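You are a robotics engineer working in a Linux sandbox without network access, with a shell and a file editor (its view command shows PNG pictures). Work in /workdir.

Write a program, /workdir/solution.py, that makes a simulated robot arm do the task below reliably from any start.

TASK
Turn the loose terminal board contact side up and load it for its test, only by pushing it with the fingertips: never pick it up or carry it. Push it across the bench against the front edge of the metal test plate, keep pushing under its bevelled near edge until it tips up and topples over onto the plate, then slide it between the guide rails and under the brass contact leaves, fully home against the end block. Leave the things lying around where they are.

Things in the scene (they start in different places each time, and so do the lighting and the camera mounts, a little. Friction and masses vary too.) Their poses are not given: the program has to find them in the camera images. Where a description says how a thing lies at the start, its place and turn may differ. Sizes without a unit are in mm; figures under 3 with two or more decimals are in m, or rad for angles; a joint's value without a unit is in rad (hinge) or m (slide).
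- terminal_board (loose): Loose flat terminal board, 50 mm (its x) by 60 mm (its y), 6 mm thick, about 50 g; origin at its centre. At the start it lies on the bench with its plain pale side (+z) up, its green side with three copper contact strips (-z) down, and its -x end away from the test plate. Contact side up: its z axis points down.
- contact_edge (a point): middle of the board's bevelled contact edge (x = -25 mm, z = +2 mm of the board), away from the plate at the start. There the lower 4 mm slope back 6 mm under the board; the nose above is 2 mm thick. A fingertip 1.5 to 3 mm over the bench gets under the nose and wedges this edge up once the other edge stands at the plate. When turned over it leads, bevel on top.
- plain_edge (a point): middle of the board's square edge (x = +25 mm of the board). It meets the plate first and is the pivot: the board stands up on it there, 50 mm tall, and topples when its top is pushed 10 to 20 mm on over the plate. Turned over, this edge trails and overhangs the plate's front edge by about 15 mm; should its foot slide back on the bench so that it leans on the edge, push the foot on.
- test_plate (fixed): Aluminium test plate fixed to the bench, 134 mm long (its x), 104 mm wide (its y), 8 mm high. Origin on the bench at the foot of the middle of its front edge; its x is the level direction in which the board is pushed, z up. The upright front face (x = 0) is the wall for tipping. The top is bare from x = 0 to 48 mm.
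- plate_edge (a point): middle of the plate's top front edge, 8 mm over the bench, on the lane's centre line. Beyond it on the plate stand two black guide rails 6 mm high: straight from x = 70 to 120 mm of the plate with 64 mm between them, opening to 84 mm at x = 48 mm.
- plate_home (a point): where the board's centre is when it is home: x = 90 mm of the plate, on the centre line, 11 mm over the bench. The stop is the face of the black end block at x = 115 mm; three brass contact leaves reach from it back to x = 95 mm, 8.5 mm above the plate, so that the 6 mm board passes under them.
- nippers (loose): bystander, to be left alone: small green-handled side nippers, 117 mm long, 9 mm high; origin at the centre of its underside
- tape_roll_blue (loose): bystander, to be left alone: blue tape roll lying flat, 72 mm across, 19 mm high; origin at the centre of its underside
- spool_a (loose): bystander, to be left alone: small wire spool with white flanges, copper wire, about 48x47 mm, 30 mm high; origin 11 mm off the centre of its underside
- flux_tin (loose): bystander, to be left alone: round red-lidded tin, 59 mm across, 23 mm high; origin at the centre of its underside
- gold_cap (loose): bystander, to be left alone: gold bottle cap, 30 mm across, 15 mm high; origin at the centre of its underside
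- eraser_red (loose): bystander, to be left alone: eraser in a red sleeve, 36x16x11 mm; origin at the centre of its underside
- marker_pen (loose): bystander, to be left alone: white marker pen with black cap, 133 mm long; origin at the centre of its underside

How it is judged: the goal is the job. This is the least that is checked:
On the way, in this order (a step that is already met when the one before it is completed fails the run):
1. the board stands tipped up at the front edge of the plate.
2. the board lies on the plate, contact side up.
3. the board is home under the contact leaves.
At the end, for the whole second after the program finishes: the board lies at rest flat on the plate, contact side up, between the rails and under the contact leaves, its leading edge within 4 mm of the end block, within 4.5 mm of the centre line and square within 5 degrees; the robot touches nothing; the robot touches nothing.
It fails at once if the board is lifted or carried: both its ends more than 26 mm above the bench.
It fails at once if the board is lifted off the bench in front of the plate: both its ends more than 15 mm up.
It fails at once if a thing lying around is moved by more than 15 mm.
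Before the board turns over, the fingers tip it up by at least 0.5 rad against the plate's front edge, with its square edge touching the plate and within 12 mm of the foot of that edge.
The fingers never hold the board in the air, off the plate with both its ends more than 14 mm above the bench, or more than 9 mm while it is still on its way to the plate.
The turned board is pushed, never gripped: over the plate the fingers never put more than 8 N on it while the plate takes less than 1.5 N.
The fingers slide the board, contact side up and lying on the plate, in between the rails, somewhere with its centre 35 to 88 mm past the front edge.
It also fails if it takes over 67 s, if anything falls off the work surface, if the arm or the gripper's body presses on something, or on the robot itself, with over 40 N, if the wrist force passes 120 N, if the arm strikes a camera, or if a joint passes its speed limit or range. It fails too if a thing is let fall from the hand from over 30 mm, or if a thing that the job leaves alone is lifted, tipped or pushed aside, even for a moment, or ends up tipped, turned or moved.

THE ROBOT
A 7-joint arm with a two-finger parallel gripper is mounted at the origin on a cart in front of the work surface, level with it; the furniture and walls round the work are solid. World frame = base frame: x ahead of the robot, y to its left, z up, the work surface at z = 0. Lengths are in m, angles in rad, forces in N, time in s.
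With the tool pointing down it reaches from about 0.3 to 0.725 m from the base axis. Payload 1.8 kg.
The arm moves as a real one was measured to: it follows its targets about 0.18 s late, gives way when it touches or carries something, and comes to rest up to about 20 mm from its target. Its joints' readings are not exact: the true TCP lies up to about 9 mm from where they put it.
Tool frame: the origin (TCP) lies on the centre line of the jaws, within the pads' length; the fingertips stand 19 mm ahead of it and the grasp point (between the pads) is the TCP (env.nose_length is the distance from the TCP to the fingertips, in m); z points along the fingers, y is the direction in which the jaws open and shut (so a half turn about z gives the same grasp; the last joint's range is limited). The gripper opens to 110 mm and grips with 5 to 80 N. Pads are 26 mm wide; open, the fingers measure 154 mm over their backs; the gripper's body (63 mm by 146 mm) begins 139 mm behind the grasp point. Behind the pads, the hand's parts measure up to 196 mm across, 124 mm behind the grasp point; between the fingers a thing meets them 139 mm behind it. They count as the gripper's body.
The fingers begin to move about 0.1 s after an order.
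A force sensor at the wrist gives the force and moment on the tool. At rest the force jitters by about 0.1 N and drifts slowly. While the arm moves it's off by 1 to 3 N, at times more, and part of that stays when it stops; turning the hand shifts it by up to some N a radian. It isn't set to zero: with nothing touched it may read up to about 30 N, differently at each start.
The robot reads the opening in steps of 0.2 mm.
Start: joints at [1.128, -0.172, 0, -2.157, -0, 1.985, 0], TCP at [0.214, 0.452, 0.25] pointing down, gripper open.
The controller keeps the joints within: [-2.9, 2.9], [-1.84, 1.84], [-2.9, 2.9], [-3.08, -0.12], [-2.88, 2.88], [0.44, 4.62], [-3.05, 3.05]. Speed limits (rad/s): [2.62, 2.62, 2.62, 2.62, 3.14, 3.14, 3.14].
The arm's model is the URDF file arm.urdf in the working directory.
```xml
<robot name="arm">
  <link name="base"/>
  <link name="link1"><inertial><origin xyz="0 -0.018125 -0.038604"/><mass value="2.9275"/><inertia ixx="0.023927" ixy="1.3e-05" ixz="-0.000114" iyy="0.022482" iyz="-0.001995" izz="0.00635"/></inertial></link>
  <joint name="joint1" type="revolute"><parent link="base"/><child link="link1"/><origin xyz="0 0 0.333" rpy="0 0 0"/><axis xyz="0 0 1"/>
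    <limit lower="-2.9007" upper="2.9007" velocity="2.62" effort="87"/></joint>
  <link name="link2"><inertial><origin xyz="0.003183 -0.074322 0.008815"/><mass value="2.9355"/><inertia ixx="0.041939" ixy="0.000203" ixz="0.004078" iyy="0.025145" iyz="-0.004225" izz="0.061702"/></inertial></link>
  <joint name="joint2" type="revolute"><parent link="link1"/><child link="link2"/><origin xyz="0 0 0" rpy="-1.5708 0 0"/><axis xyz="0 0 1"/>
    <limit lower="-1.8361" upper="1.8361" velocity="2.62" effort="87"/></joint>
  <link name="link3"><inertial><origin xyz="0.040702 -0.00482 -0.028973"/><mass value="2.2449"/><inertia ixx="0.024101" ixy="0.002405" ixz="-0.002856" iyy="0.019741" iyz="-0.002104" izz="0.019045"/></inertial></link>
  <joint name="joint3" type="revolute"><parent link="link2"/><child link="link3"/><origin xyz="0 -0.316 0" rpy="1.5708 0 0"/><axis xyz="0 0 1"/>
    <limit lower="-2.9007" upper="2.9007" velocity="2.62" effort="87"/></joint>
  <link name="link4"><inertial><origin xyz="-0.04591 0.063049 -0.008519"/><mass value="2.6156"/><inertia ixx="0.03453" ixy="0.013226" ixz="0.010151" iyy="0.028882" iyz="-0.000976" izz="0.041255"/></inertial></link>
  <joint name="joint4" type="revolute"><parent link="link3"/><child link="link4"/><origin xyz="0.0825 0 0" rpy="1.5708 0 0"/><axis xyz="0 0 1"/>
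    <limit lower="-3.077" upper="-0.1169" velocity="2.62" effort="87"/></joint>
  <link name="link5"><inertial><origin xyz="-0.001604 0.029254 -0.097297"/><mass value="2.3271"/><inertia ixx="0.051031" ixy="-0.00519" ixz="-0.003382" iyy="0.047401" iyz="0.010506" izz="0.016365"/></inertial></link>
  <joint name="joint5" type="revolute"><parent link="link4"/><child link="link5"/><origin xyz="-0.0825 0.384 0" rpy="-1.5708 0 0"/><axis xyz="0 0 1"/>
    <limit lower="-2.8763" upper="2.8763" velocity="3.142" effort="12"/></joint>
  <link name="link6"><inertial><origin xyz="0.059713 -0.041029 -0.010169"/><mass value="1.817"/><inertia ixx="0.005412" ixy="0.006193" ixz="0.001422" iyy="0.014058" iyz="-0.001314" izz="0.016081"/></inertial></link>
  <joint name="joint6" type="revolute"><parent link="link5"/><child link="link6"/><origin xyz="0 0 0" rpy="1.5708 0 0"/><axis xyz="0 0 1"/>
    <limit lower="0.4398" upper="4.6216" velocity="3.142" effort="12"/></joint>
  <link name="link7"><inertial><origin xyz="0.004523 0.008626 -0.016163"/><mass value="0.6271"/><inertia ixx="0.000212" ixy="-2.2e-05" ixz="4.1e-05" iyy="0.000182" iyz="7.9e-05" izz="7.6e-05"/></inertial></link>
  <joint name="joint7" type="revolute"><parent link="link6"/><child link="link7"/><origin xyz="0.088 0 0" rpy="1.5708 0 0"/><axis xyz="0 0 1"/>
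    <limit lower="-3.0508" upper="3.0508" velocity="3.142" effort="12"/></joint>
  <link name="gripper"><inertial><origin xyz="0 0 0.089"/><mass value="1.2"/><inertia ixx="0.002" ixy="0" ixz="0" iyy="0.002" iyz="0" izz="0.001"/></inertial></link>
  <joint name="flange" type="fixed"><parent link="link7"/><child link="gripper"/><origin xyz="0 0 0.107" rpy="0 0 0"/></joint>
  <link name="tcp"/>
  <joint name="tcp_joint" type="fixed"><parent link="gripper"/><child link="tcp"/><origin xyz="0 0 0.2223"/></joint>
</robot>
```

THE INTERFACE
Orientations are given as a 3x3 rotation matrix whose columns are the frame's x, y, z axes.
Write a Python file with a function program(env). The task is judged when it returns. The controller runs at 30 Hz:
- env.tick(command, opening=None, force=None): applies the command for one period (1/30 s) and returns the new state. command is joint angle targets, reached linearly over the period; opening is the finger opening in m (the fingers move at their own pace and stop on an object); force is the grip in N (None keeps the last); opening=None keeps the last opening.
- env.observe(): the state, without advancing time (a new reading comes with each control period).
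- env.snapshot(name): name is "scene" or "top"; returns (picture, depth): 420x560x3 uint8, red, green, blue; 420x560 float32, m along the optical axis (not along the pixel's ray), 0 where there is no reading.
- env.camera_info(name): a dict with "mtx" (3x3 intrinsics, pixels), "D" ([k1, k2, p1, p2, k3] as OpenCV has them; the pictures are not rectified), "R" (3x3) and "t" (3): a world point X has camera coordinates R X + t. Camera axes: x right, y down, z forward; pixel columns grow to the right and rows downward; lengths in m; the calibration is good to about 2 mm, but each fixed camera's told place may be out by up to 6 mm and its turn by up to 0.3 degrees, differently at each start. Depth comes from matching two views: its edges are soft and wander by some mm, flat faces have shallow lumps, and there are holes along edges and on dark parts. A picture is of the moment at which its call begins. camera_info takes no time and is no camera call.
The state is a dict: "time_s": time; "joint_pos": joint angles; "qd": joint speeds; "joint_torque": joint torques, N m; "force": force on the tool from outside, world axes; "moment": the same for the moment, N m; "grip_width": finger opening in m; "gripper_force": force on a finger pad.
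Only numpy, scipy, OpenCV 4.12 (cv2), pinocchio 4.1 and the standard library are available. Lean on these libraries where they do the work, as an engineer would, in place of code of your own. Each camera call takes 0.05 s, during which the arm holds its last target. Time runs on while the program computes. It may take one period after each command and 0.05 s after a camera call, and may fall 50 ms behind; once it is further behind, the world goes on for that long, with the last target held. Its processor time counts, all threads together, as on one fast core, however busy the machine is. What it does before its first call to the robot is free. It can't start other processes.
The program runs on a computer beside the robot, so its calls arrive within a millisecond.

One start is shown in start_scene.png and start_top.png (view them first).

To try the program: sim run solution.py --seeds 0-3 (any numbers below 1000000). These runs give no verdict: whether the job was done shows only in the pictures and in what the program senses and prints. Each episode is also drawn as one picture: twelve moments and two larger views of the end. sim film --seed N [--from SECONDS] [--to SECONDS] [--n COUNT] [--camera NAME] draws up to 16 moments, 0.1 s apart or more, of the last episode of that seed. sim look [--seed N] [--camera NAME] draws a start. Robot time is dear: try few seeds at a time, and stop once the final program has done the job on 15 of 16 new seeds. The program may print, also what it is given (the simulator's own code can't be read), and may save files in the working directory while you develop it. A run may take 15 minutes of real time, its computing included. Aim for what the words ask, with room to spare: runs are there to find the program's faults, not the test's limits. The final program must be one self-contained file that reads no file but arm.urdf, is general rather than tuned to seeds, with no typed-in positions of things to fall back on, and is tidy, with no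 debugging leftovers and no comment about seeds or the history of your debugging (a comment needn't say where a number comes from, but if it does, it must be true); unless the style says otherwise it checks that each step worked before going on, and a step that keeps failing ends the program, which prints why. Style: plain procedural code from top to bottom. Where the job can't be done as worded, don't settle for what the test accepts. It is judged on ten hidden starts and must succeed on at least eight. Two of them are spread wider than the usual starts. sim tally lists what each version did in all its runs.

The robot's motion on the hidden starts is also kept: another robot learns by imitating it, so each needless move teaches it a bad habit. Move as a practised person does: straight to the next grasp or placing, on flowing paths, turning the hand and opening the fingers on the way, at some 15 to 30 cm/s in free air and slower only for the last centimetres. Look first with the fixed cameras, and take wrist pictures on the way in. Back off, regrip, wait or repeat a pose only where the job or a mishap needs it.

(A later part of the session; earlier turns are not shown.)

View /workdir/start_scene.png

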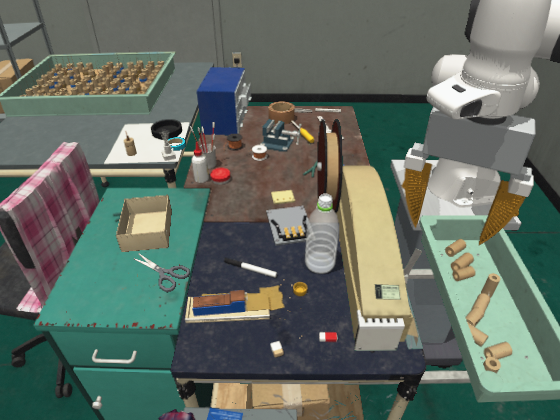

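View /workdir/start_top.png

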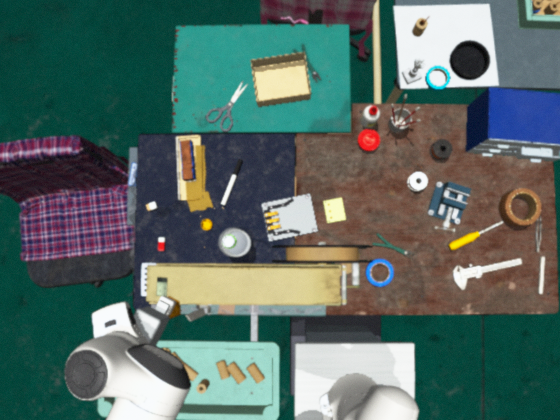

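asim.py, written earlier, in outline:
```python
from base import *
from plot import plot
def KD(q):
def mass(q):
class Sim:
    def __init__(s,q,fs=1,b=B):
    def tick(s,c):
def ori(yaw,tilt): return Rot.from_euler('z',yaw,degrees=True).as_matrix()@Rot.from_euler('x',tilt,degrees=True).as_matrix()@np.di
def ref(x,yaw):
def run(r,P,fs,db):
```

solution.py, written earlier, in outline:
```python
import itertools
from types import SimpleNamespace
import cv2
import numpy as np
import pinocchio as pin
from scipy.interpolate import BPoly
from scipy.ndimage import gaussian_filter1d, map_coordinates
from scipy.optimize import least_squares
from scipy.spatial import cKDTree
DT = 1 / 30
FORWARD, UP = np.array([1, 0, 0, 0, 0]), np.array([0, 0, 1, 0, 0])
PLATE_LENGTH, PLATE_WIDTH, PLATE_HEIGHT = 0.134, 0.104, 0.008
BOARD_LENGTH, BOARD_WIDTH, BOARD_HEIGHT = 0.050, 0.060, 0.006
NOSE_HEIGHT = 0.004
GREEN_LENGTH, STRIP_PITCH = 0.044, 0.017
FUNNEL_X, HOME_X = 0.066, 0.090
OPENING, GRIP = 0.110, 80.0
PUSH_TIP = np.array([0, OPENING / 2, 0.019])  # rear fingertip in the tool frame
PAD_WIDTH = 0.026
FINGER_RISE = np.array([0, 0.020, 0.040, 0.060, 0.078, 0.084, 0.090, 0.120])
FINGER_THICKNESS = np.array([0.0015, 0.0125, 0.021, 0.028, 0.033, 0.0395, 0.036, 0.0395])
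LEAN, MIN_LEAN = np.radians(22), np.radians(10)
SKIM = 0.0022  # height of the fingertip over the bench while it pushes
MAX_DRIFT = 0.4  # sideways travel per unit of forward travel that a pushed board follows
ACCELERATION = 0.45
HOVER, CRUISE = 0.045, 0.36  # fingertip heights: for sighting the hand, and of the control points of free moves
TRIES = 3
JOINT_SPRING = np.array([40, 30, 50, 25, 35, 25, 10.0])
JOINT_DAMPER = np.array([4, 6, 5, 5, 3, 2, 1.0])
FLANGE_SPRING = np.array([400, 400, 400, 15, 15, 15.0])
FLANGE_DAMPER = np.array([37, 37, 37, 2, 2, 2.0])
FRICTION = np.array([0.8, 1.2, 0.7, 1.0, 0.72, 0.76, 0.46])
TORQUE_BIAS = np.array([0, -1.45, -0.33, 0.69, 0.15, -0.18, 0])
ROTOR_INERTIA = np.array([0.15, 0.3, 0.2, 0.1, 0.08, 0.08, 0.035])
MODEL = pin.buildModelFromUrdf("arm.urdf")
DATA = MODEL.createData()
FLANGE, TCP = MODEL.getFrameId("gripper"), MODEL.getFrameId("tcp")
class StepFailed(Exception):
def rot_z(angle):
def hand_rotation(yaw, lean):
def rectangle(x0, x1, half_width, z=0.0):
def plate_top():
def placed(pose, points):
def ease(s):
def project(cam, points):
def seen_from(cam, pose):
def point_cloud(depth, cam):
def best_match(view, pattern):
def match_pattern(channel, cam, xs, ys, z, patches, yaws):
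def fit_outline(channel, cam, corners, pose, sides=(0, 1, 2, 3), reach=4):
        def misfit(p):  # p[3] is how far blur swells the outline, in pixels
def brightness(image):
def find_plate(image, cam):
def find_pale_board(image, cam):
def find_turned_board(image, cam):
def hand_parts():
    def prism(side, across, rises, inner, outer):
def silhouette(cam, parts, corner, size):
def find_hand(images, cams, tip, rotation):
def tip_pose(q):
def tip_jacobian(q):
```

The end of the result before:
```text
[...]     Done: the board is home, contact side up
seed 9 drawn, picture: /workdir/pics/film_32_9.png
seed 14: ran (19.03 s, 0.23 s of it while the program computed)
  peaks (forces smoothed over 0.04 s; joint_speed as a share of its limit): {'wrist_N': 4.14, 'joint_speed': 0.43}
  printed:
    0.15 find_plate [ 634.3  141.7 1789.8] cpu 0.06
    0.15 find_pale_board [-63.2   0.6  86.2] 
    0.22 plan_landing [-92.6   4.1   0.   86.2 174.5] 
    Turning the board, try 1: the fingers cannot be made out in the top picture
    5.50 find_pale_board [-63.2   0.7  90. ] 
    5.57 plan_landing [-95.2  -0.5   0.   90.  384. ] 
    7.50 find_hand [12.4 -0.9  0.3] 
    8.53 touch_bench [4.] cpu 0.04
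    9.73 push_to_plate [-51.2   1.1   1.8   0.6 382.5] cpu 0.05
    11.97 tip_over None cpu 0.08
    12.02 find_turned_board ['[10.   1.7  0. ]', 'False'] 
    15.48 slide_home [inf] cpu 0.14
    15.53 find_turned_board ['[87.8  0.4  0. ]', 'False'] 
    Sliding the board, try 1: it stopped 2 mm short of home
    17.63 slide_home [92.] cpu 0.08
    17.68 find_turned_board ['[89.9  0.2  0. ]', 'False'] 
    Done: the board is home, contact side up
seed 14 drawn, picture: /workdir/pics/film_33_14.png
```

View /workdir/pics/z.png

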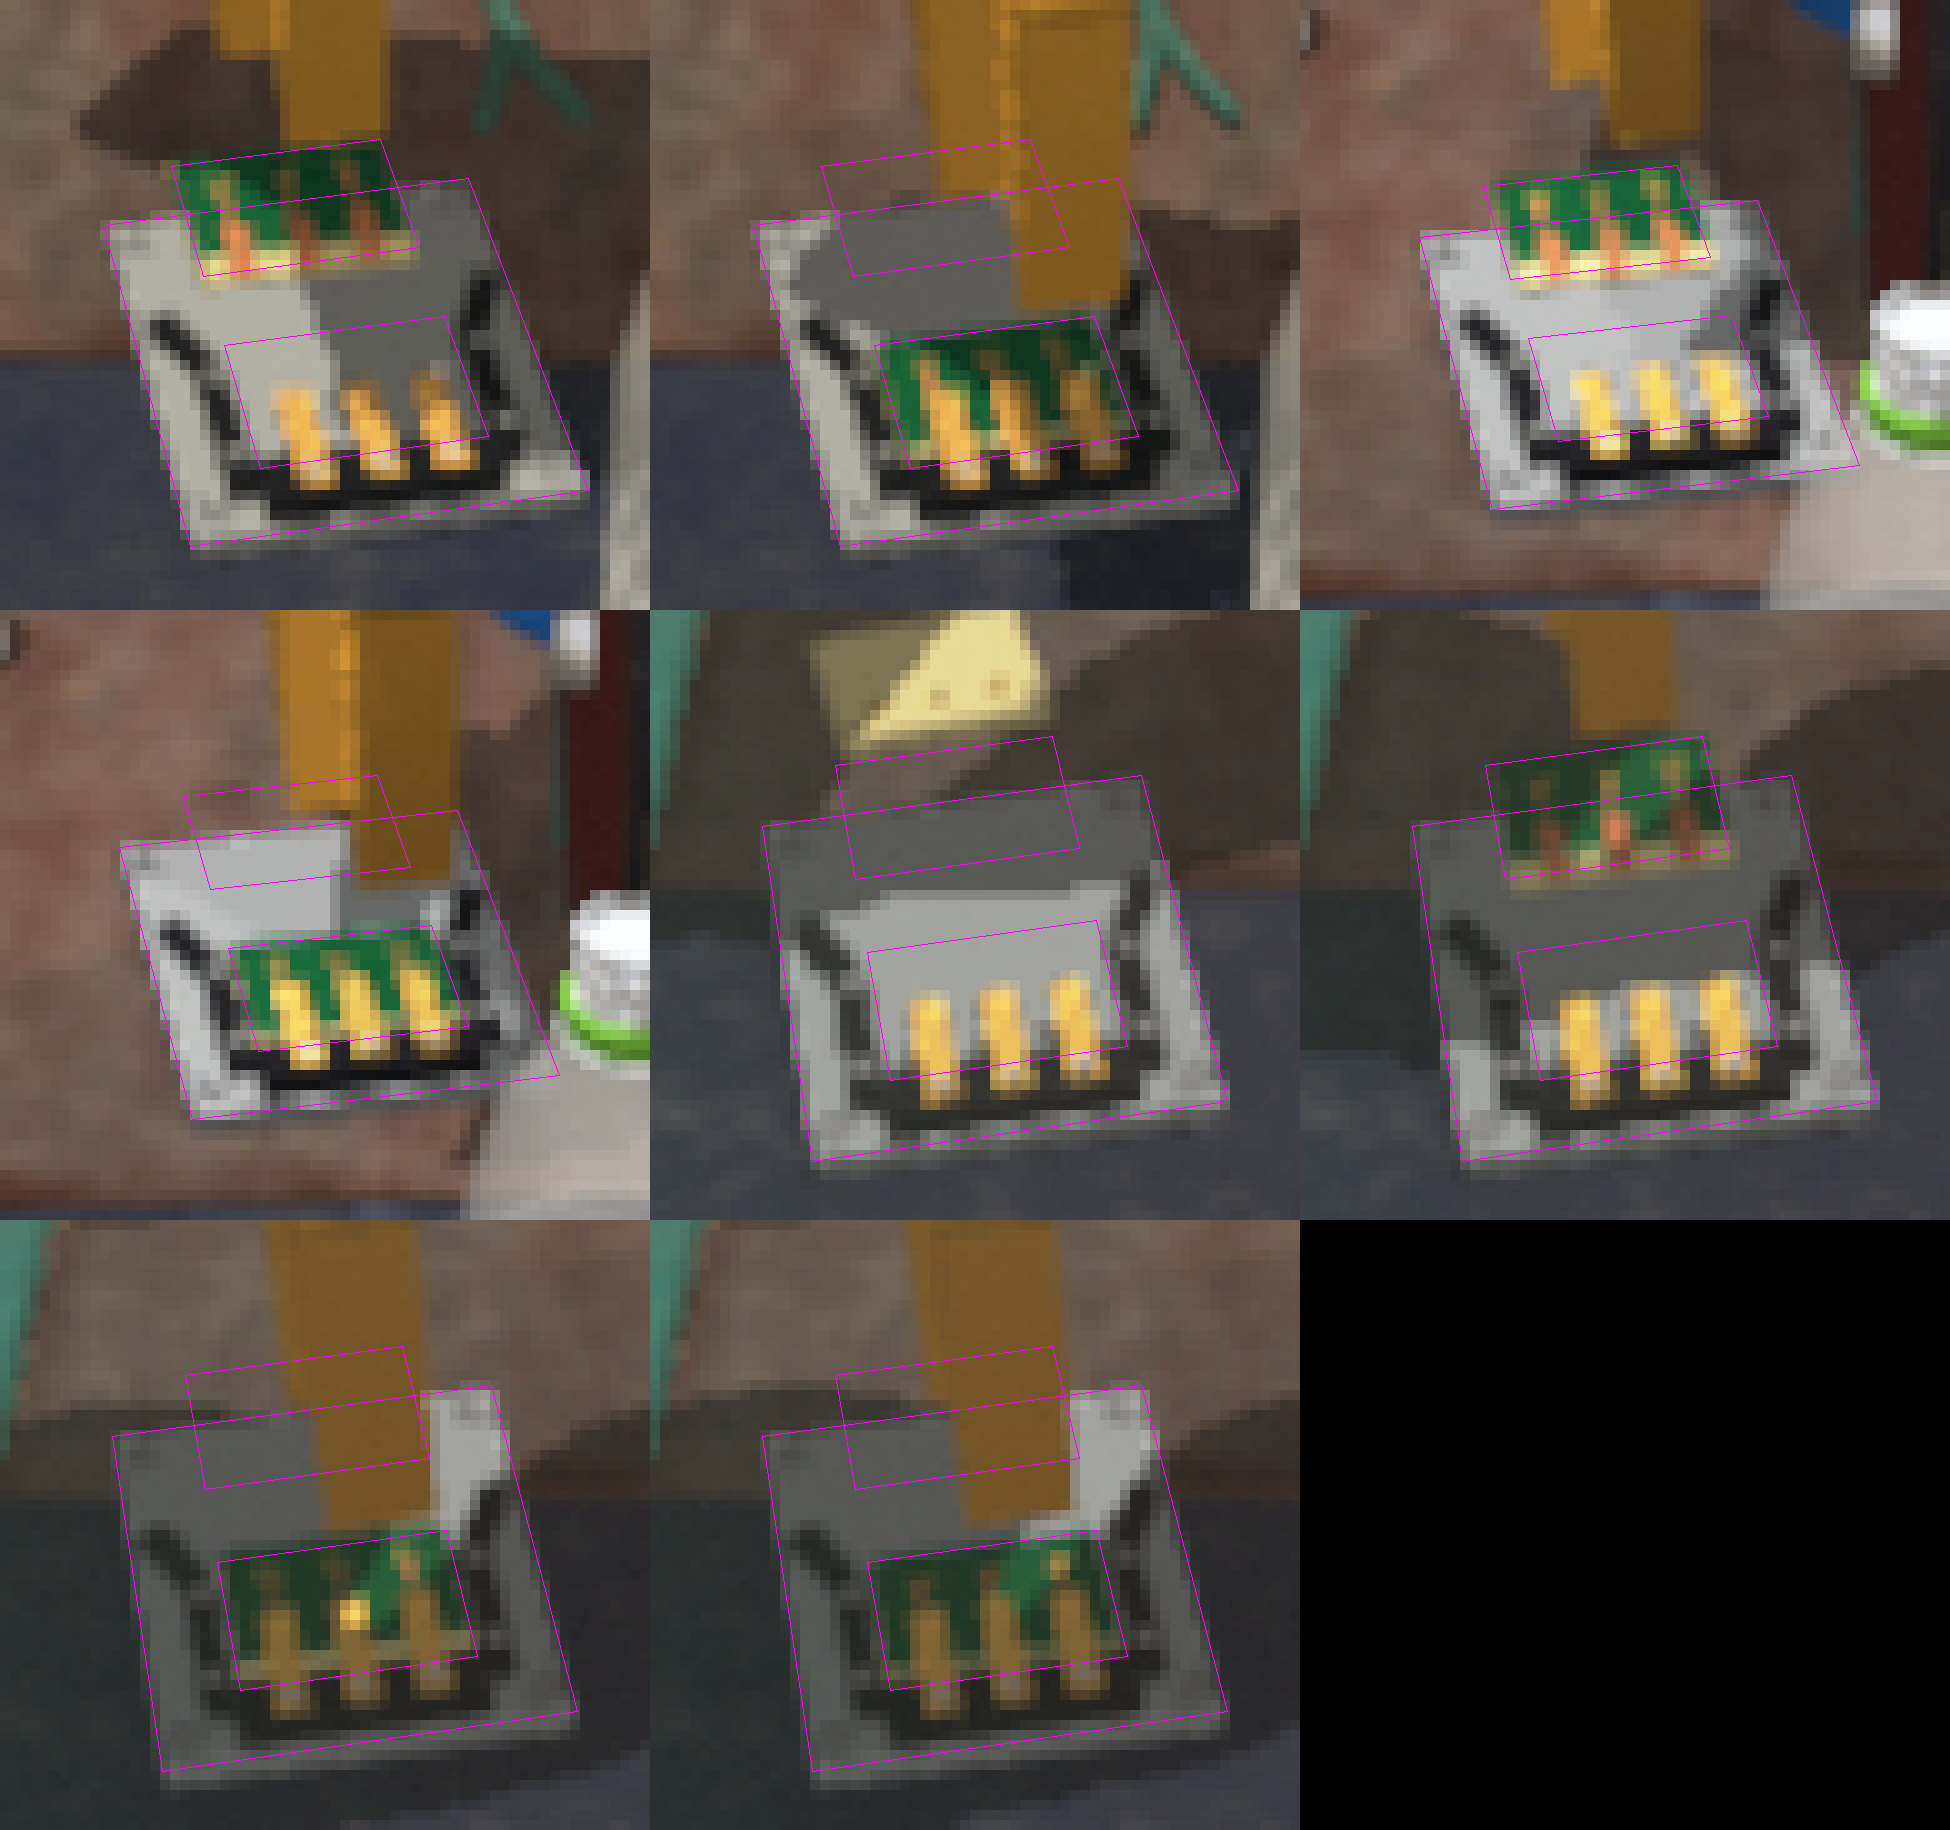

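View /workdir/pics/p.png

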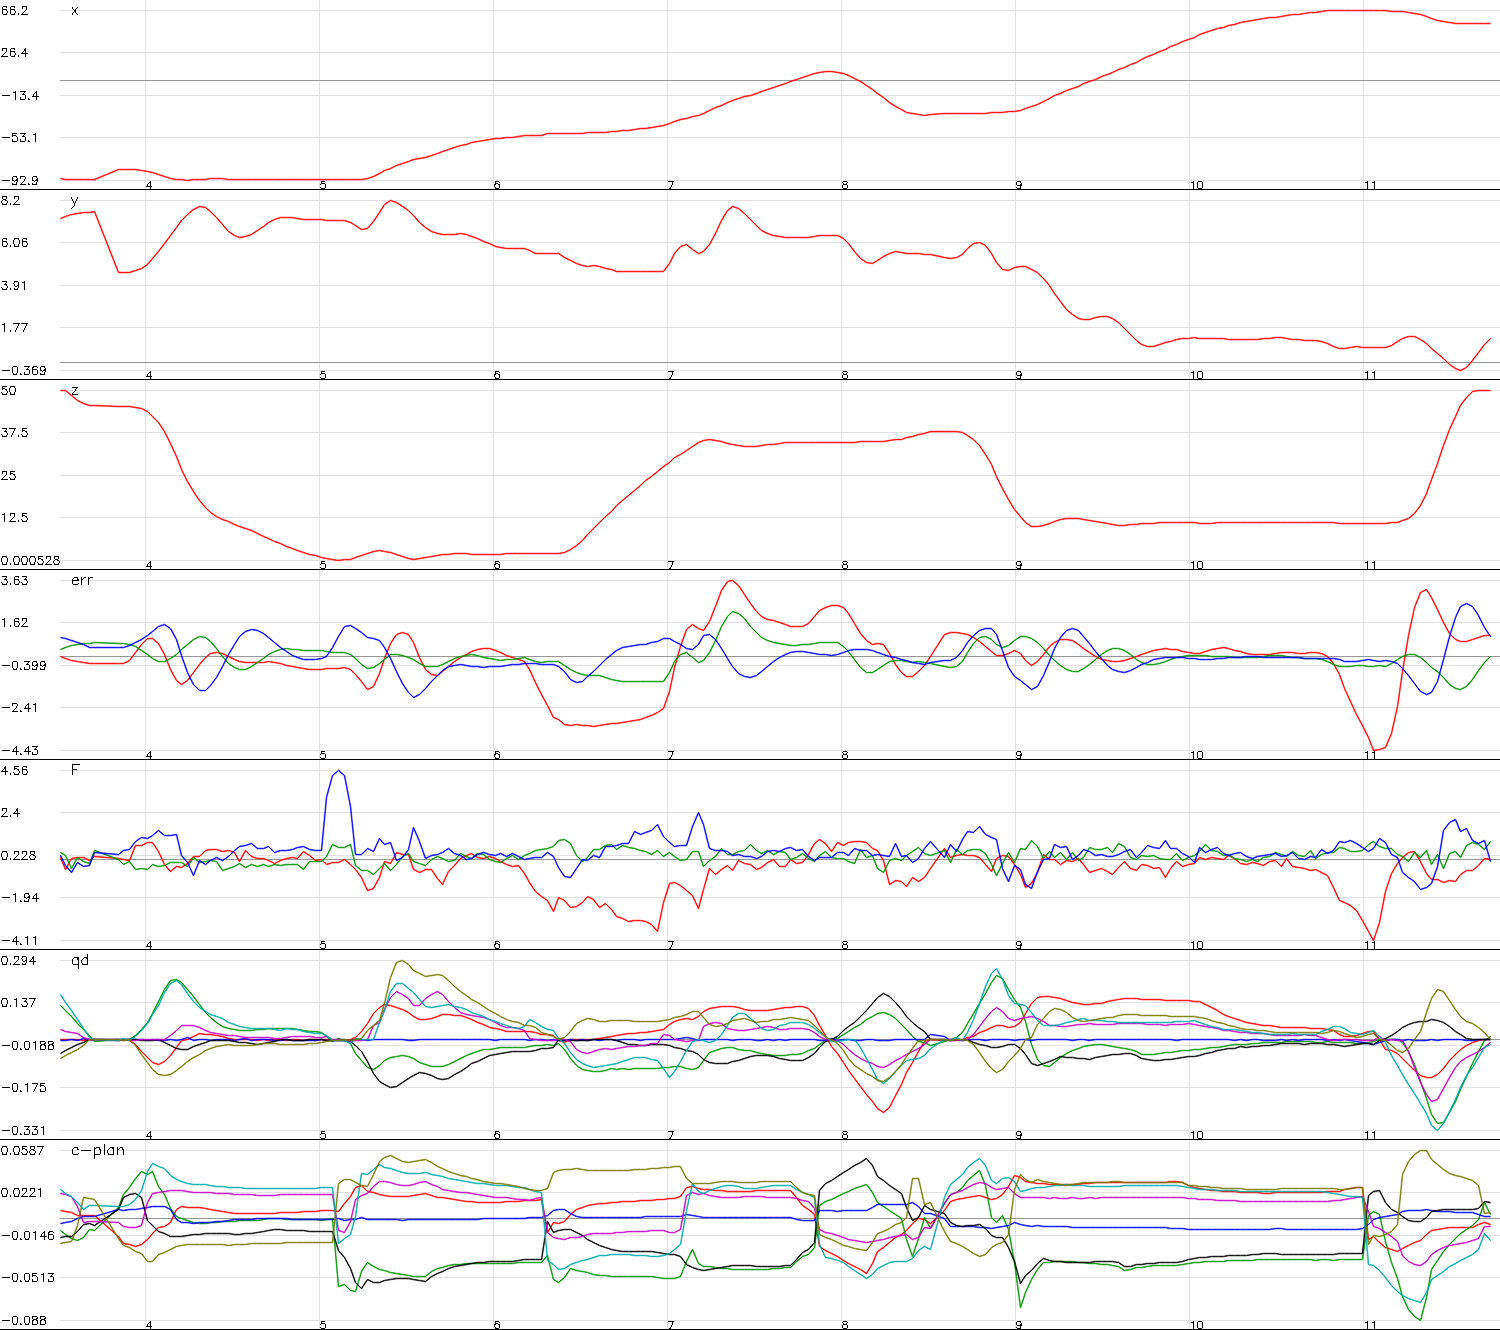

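```bash
cd /workdir; cat > tune.py <<'E'
from asim import *
import solution as S
np.set_printoptions(precision=2,suppress=True,linewidth=160)
plans=[]
for s in (1,9):
    log,_=pickle.load(open(f'data/r{s}.pkl','rb')); plans.append(np.array([l['plan'] for l in log])[75:])
    g=lambda k:np.array([l[k] for l in log]); q,v,tau,t=g('joint_pos'),g('qd'),g('joint_torque'),g('time_s')
    a=np.gradient(v,t,axis=0); ID=np.array([pin.rnea(M,D,*z).copy() for z in zip(q,v,a)]); o=[]
    for j in (0,1,3,4,5,6):
        k=(np.abs(v[:,j])>0.02)&(np.abs(g('force')-np.median(g('force')[100:],0)).max(1)<1.2)&(t>2.5)
        A=np.c_[np.sign(v[:,j]),np.ones(len(t)),a[:,j]]; o.append(np.linalg.lstsq(A[k],(tau-ID)[k,j],rcond=None)[0])
    print(np.array(o).T)
def run(r,P,fs,db):
    kp,ki,lam,v0,fc,kx,kix,kd,ka=P
    s=Sim(r[0],fs,B+db); s.v=(r[1]-r[0])*30; h=[r[0]+k*(r[1]-r[0]) for k in range(-5,0)]; I=np.zeros(7); q,v=r[0],s.v; E=[]
    for rk in r:
        h.append(rk); vr=(h[-1]-h[-2])*30; ar=np.clip((h[-1]-2*h[-2]+h[-3])*900,-4,4)
        e=.8*h[-4]+.2*h[-5]-q; ev=(h[-3]-h[-5])*15-v; K,Dm=KD(q); J=S.tip_jacobian(q)[:3]
        I+=(ki*K@e+kix*J.T@J@e)/30
        tau=Dm@(vr+kd*ev)+ka*mass(q)@ar+fc*FR*np.tanh((vr+lam*e)/v0)+B+kp*K@e+I+kx*J.T@J@e
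        q,v=s.tick(rk+np.linalg.solve(K,tau)); E.append(S.tip_pose(q)[0]-S.tip_pose(.8*h[-3]+.2*h[-4])[0])
    return np.array(E)[35:]*1000
rg=np.random.default_rng(0)
cases=[(plans[i%2],rg.uniform(.8,1.2,7),rg.normal(0,.2,7)) for i in range(4)]
P0=np.array([.5,1,1.5,.005,.88,120,500,.5,1])
def ev(P): E=np.vstack([run(r,P,fs,db) for r,fs,db in cases]); print(P,E.std(0),np.abs(E).max(0))
ev(P0)
for i in range(9):
    for f in ((.5,1.5) if i not in (4,) else (.88,1.12)):
        P=P0.copy();P[i]*=f; ev(P)
E
OMP_NUM_THREADS=1 python tune.py
```

```text
[[ 0.76  1.17  0.98  0.72  0.86  0.46]
 [ 0.03 -1.52  0.55  0.12 -0.2  -0.  ]
 [ 0.15  0.21  0.18  0.05  0.04  0.04]]
[[ 0.76  1.12  0.95  0.71  0.86  0.46]
 [ 0.06 -1.38  0.49  0.09 -0.21 -0.  ]
 [ 0.15  0.26  0.12  0.04  0.05  0.04]]
[  0.5    1.     1.5    0.01   0.88 120.   500.     0.5    1.  ] [0.53 0.6  0.88] [2.35 2.1  3.36]
[  0.25   1.     1.5    0.01   0.88 120.   500.     0.5    1.  ] [0.56 0.58 0.81] [2.39 2.27 3.02]
[  0.75   1.     1.5    0.01   0.88 120.   500.     0.5    1.  ] [0.56 0.65 1.02] [2.34 2.53 4.53]
[  0.5    0.5    1.5    0.01   0.88 120.   500.     0.5    1.  ] [0.53 0.6  0.85] [2.36 2.07 3.24]
[  0.5    1.5    1.5    0.01   0.88 120.   500.     0.5    1.  ] [0.54 0.61 0.91] [2.38 2.16 3.52]
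[  0.5    1.     0.75   0.01   0.88 120.   500.     0.5    1.  ] [0.54 0.6  0.89] [2.36 2.1  3.4 ]
[  0.5    1.     2.25   0.01   0.88 120.   500.     0.5    1.  ] [0.53 0.6  0.87] [2.37 2.12 3.34]
[  0.5    1.     1.5    0.     0.88 120.   500.     0.5    1.  ] [0.52 0.59 0.86] [2.39 2.12 3.26]
[  0.5    1.     1.5    0.01   0.88 120.   500.     0.5    1.  ] [0.55 0.62 0.9 ] [2.46 2.12 3.54]
[  0.5    1.     1.5    0.01   0.77 120.   500.     0.5    1.  ] [0.69 0.58 0.85] [3.28 1.85 3.16]
[  0.5    1.     1.5    0.01   0.99 120.   500.     0.5    1.  ] [0.46 0.66 0.96] [1.9  2.39 3.56]
[  0.5    1.     1.5    0.01   0.88  60.   500.     0.5    1.  ] [0.55 0.59 0.85] [2.34 2.27 3.21]
[  0.5    1.     1.5    0.01   0.88 180.   500.     0.5    1.  ] [0.53 0.62 0.9 ] [2.4  2.07 3.58]
[  0.5    1.     1.5    0.01   0.88 120.   250.     0.5    1.  ] [0.53 0.59 0.85] [2.37 2.04 3.25]
[  0.5    1.     1.5    0.01   0.88 120.   750.     0.5    1.  ] [0.55 0.62 0.92] [2.36 2.17 3.52]
[  0.5    1.     1.5    0.01   0.88 120.   500.     0.25   1.  ] [0.62 0.68 1.05] [2.85 2.25 3.82]
[  0.5    1.     1.5    0.01   0.88 120.   500.     0.75   1.  ] [0.52 0.58 0.83] [2.22 2.11 3.27]
[  0.5    1.     1.5    0.01   0.88 120.   500.     0.5    0.5 ] [0.68 1.2  1.67] [2.19 4.46 6.61]
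[  0.5    1.     1.5    0.01   0.88 120.   500.     0.5    1.5 ] [0.68 0.98 1.31] [2.67 3.84 4.58]
```

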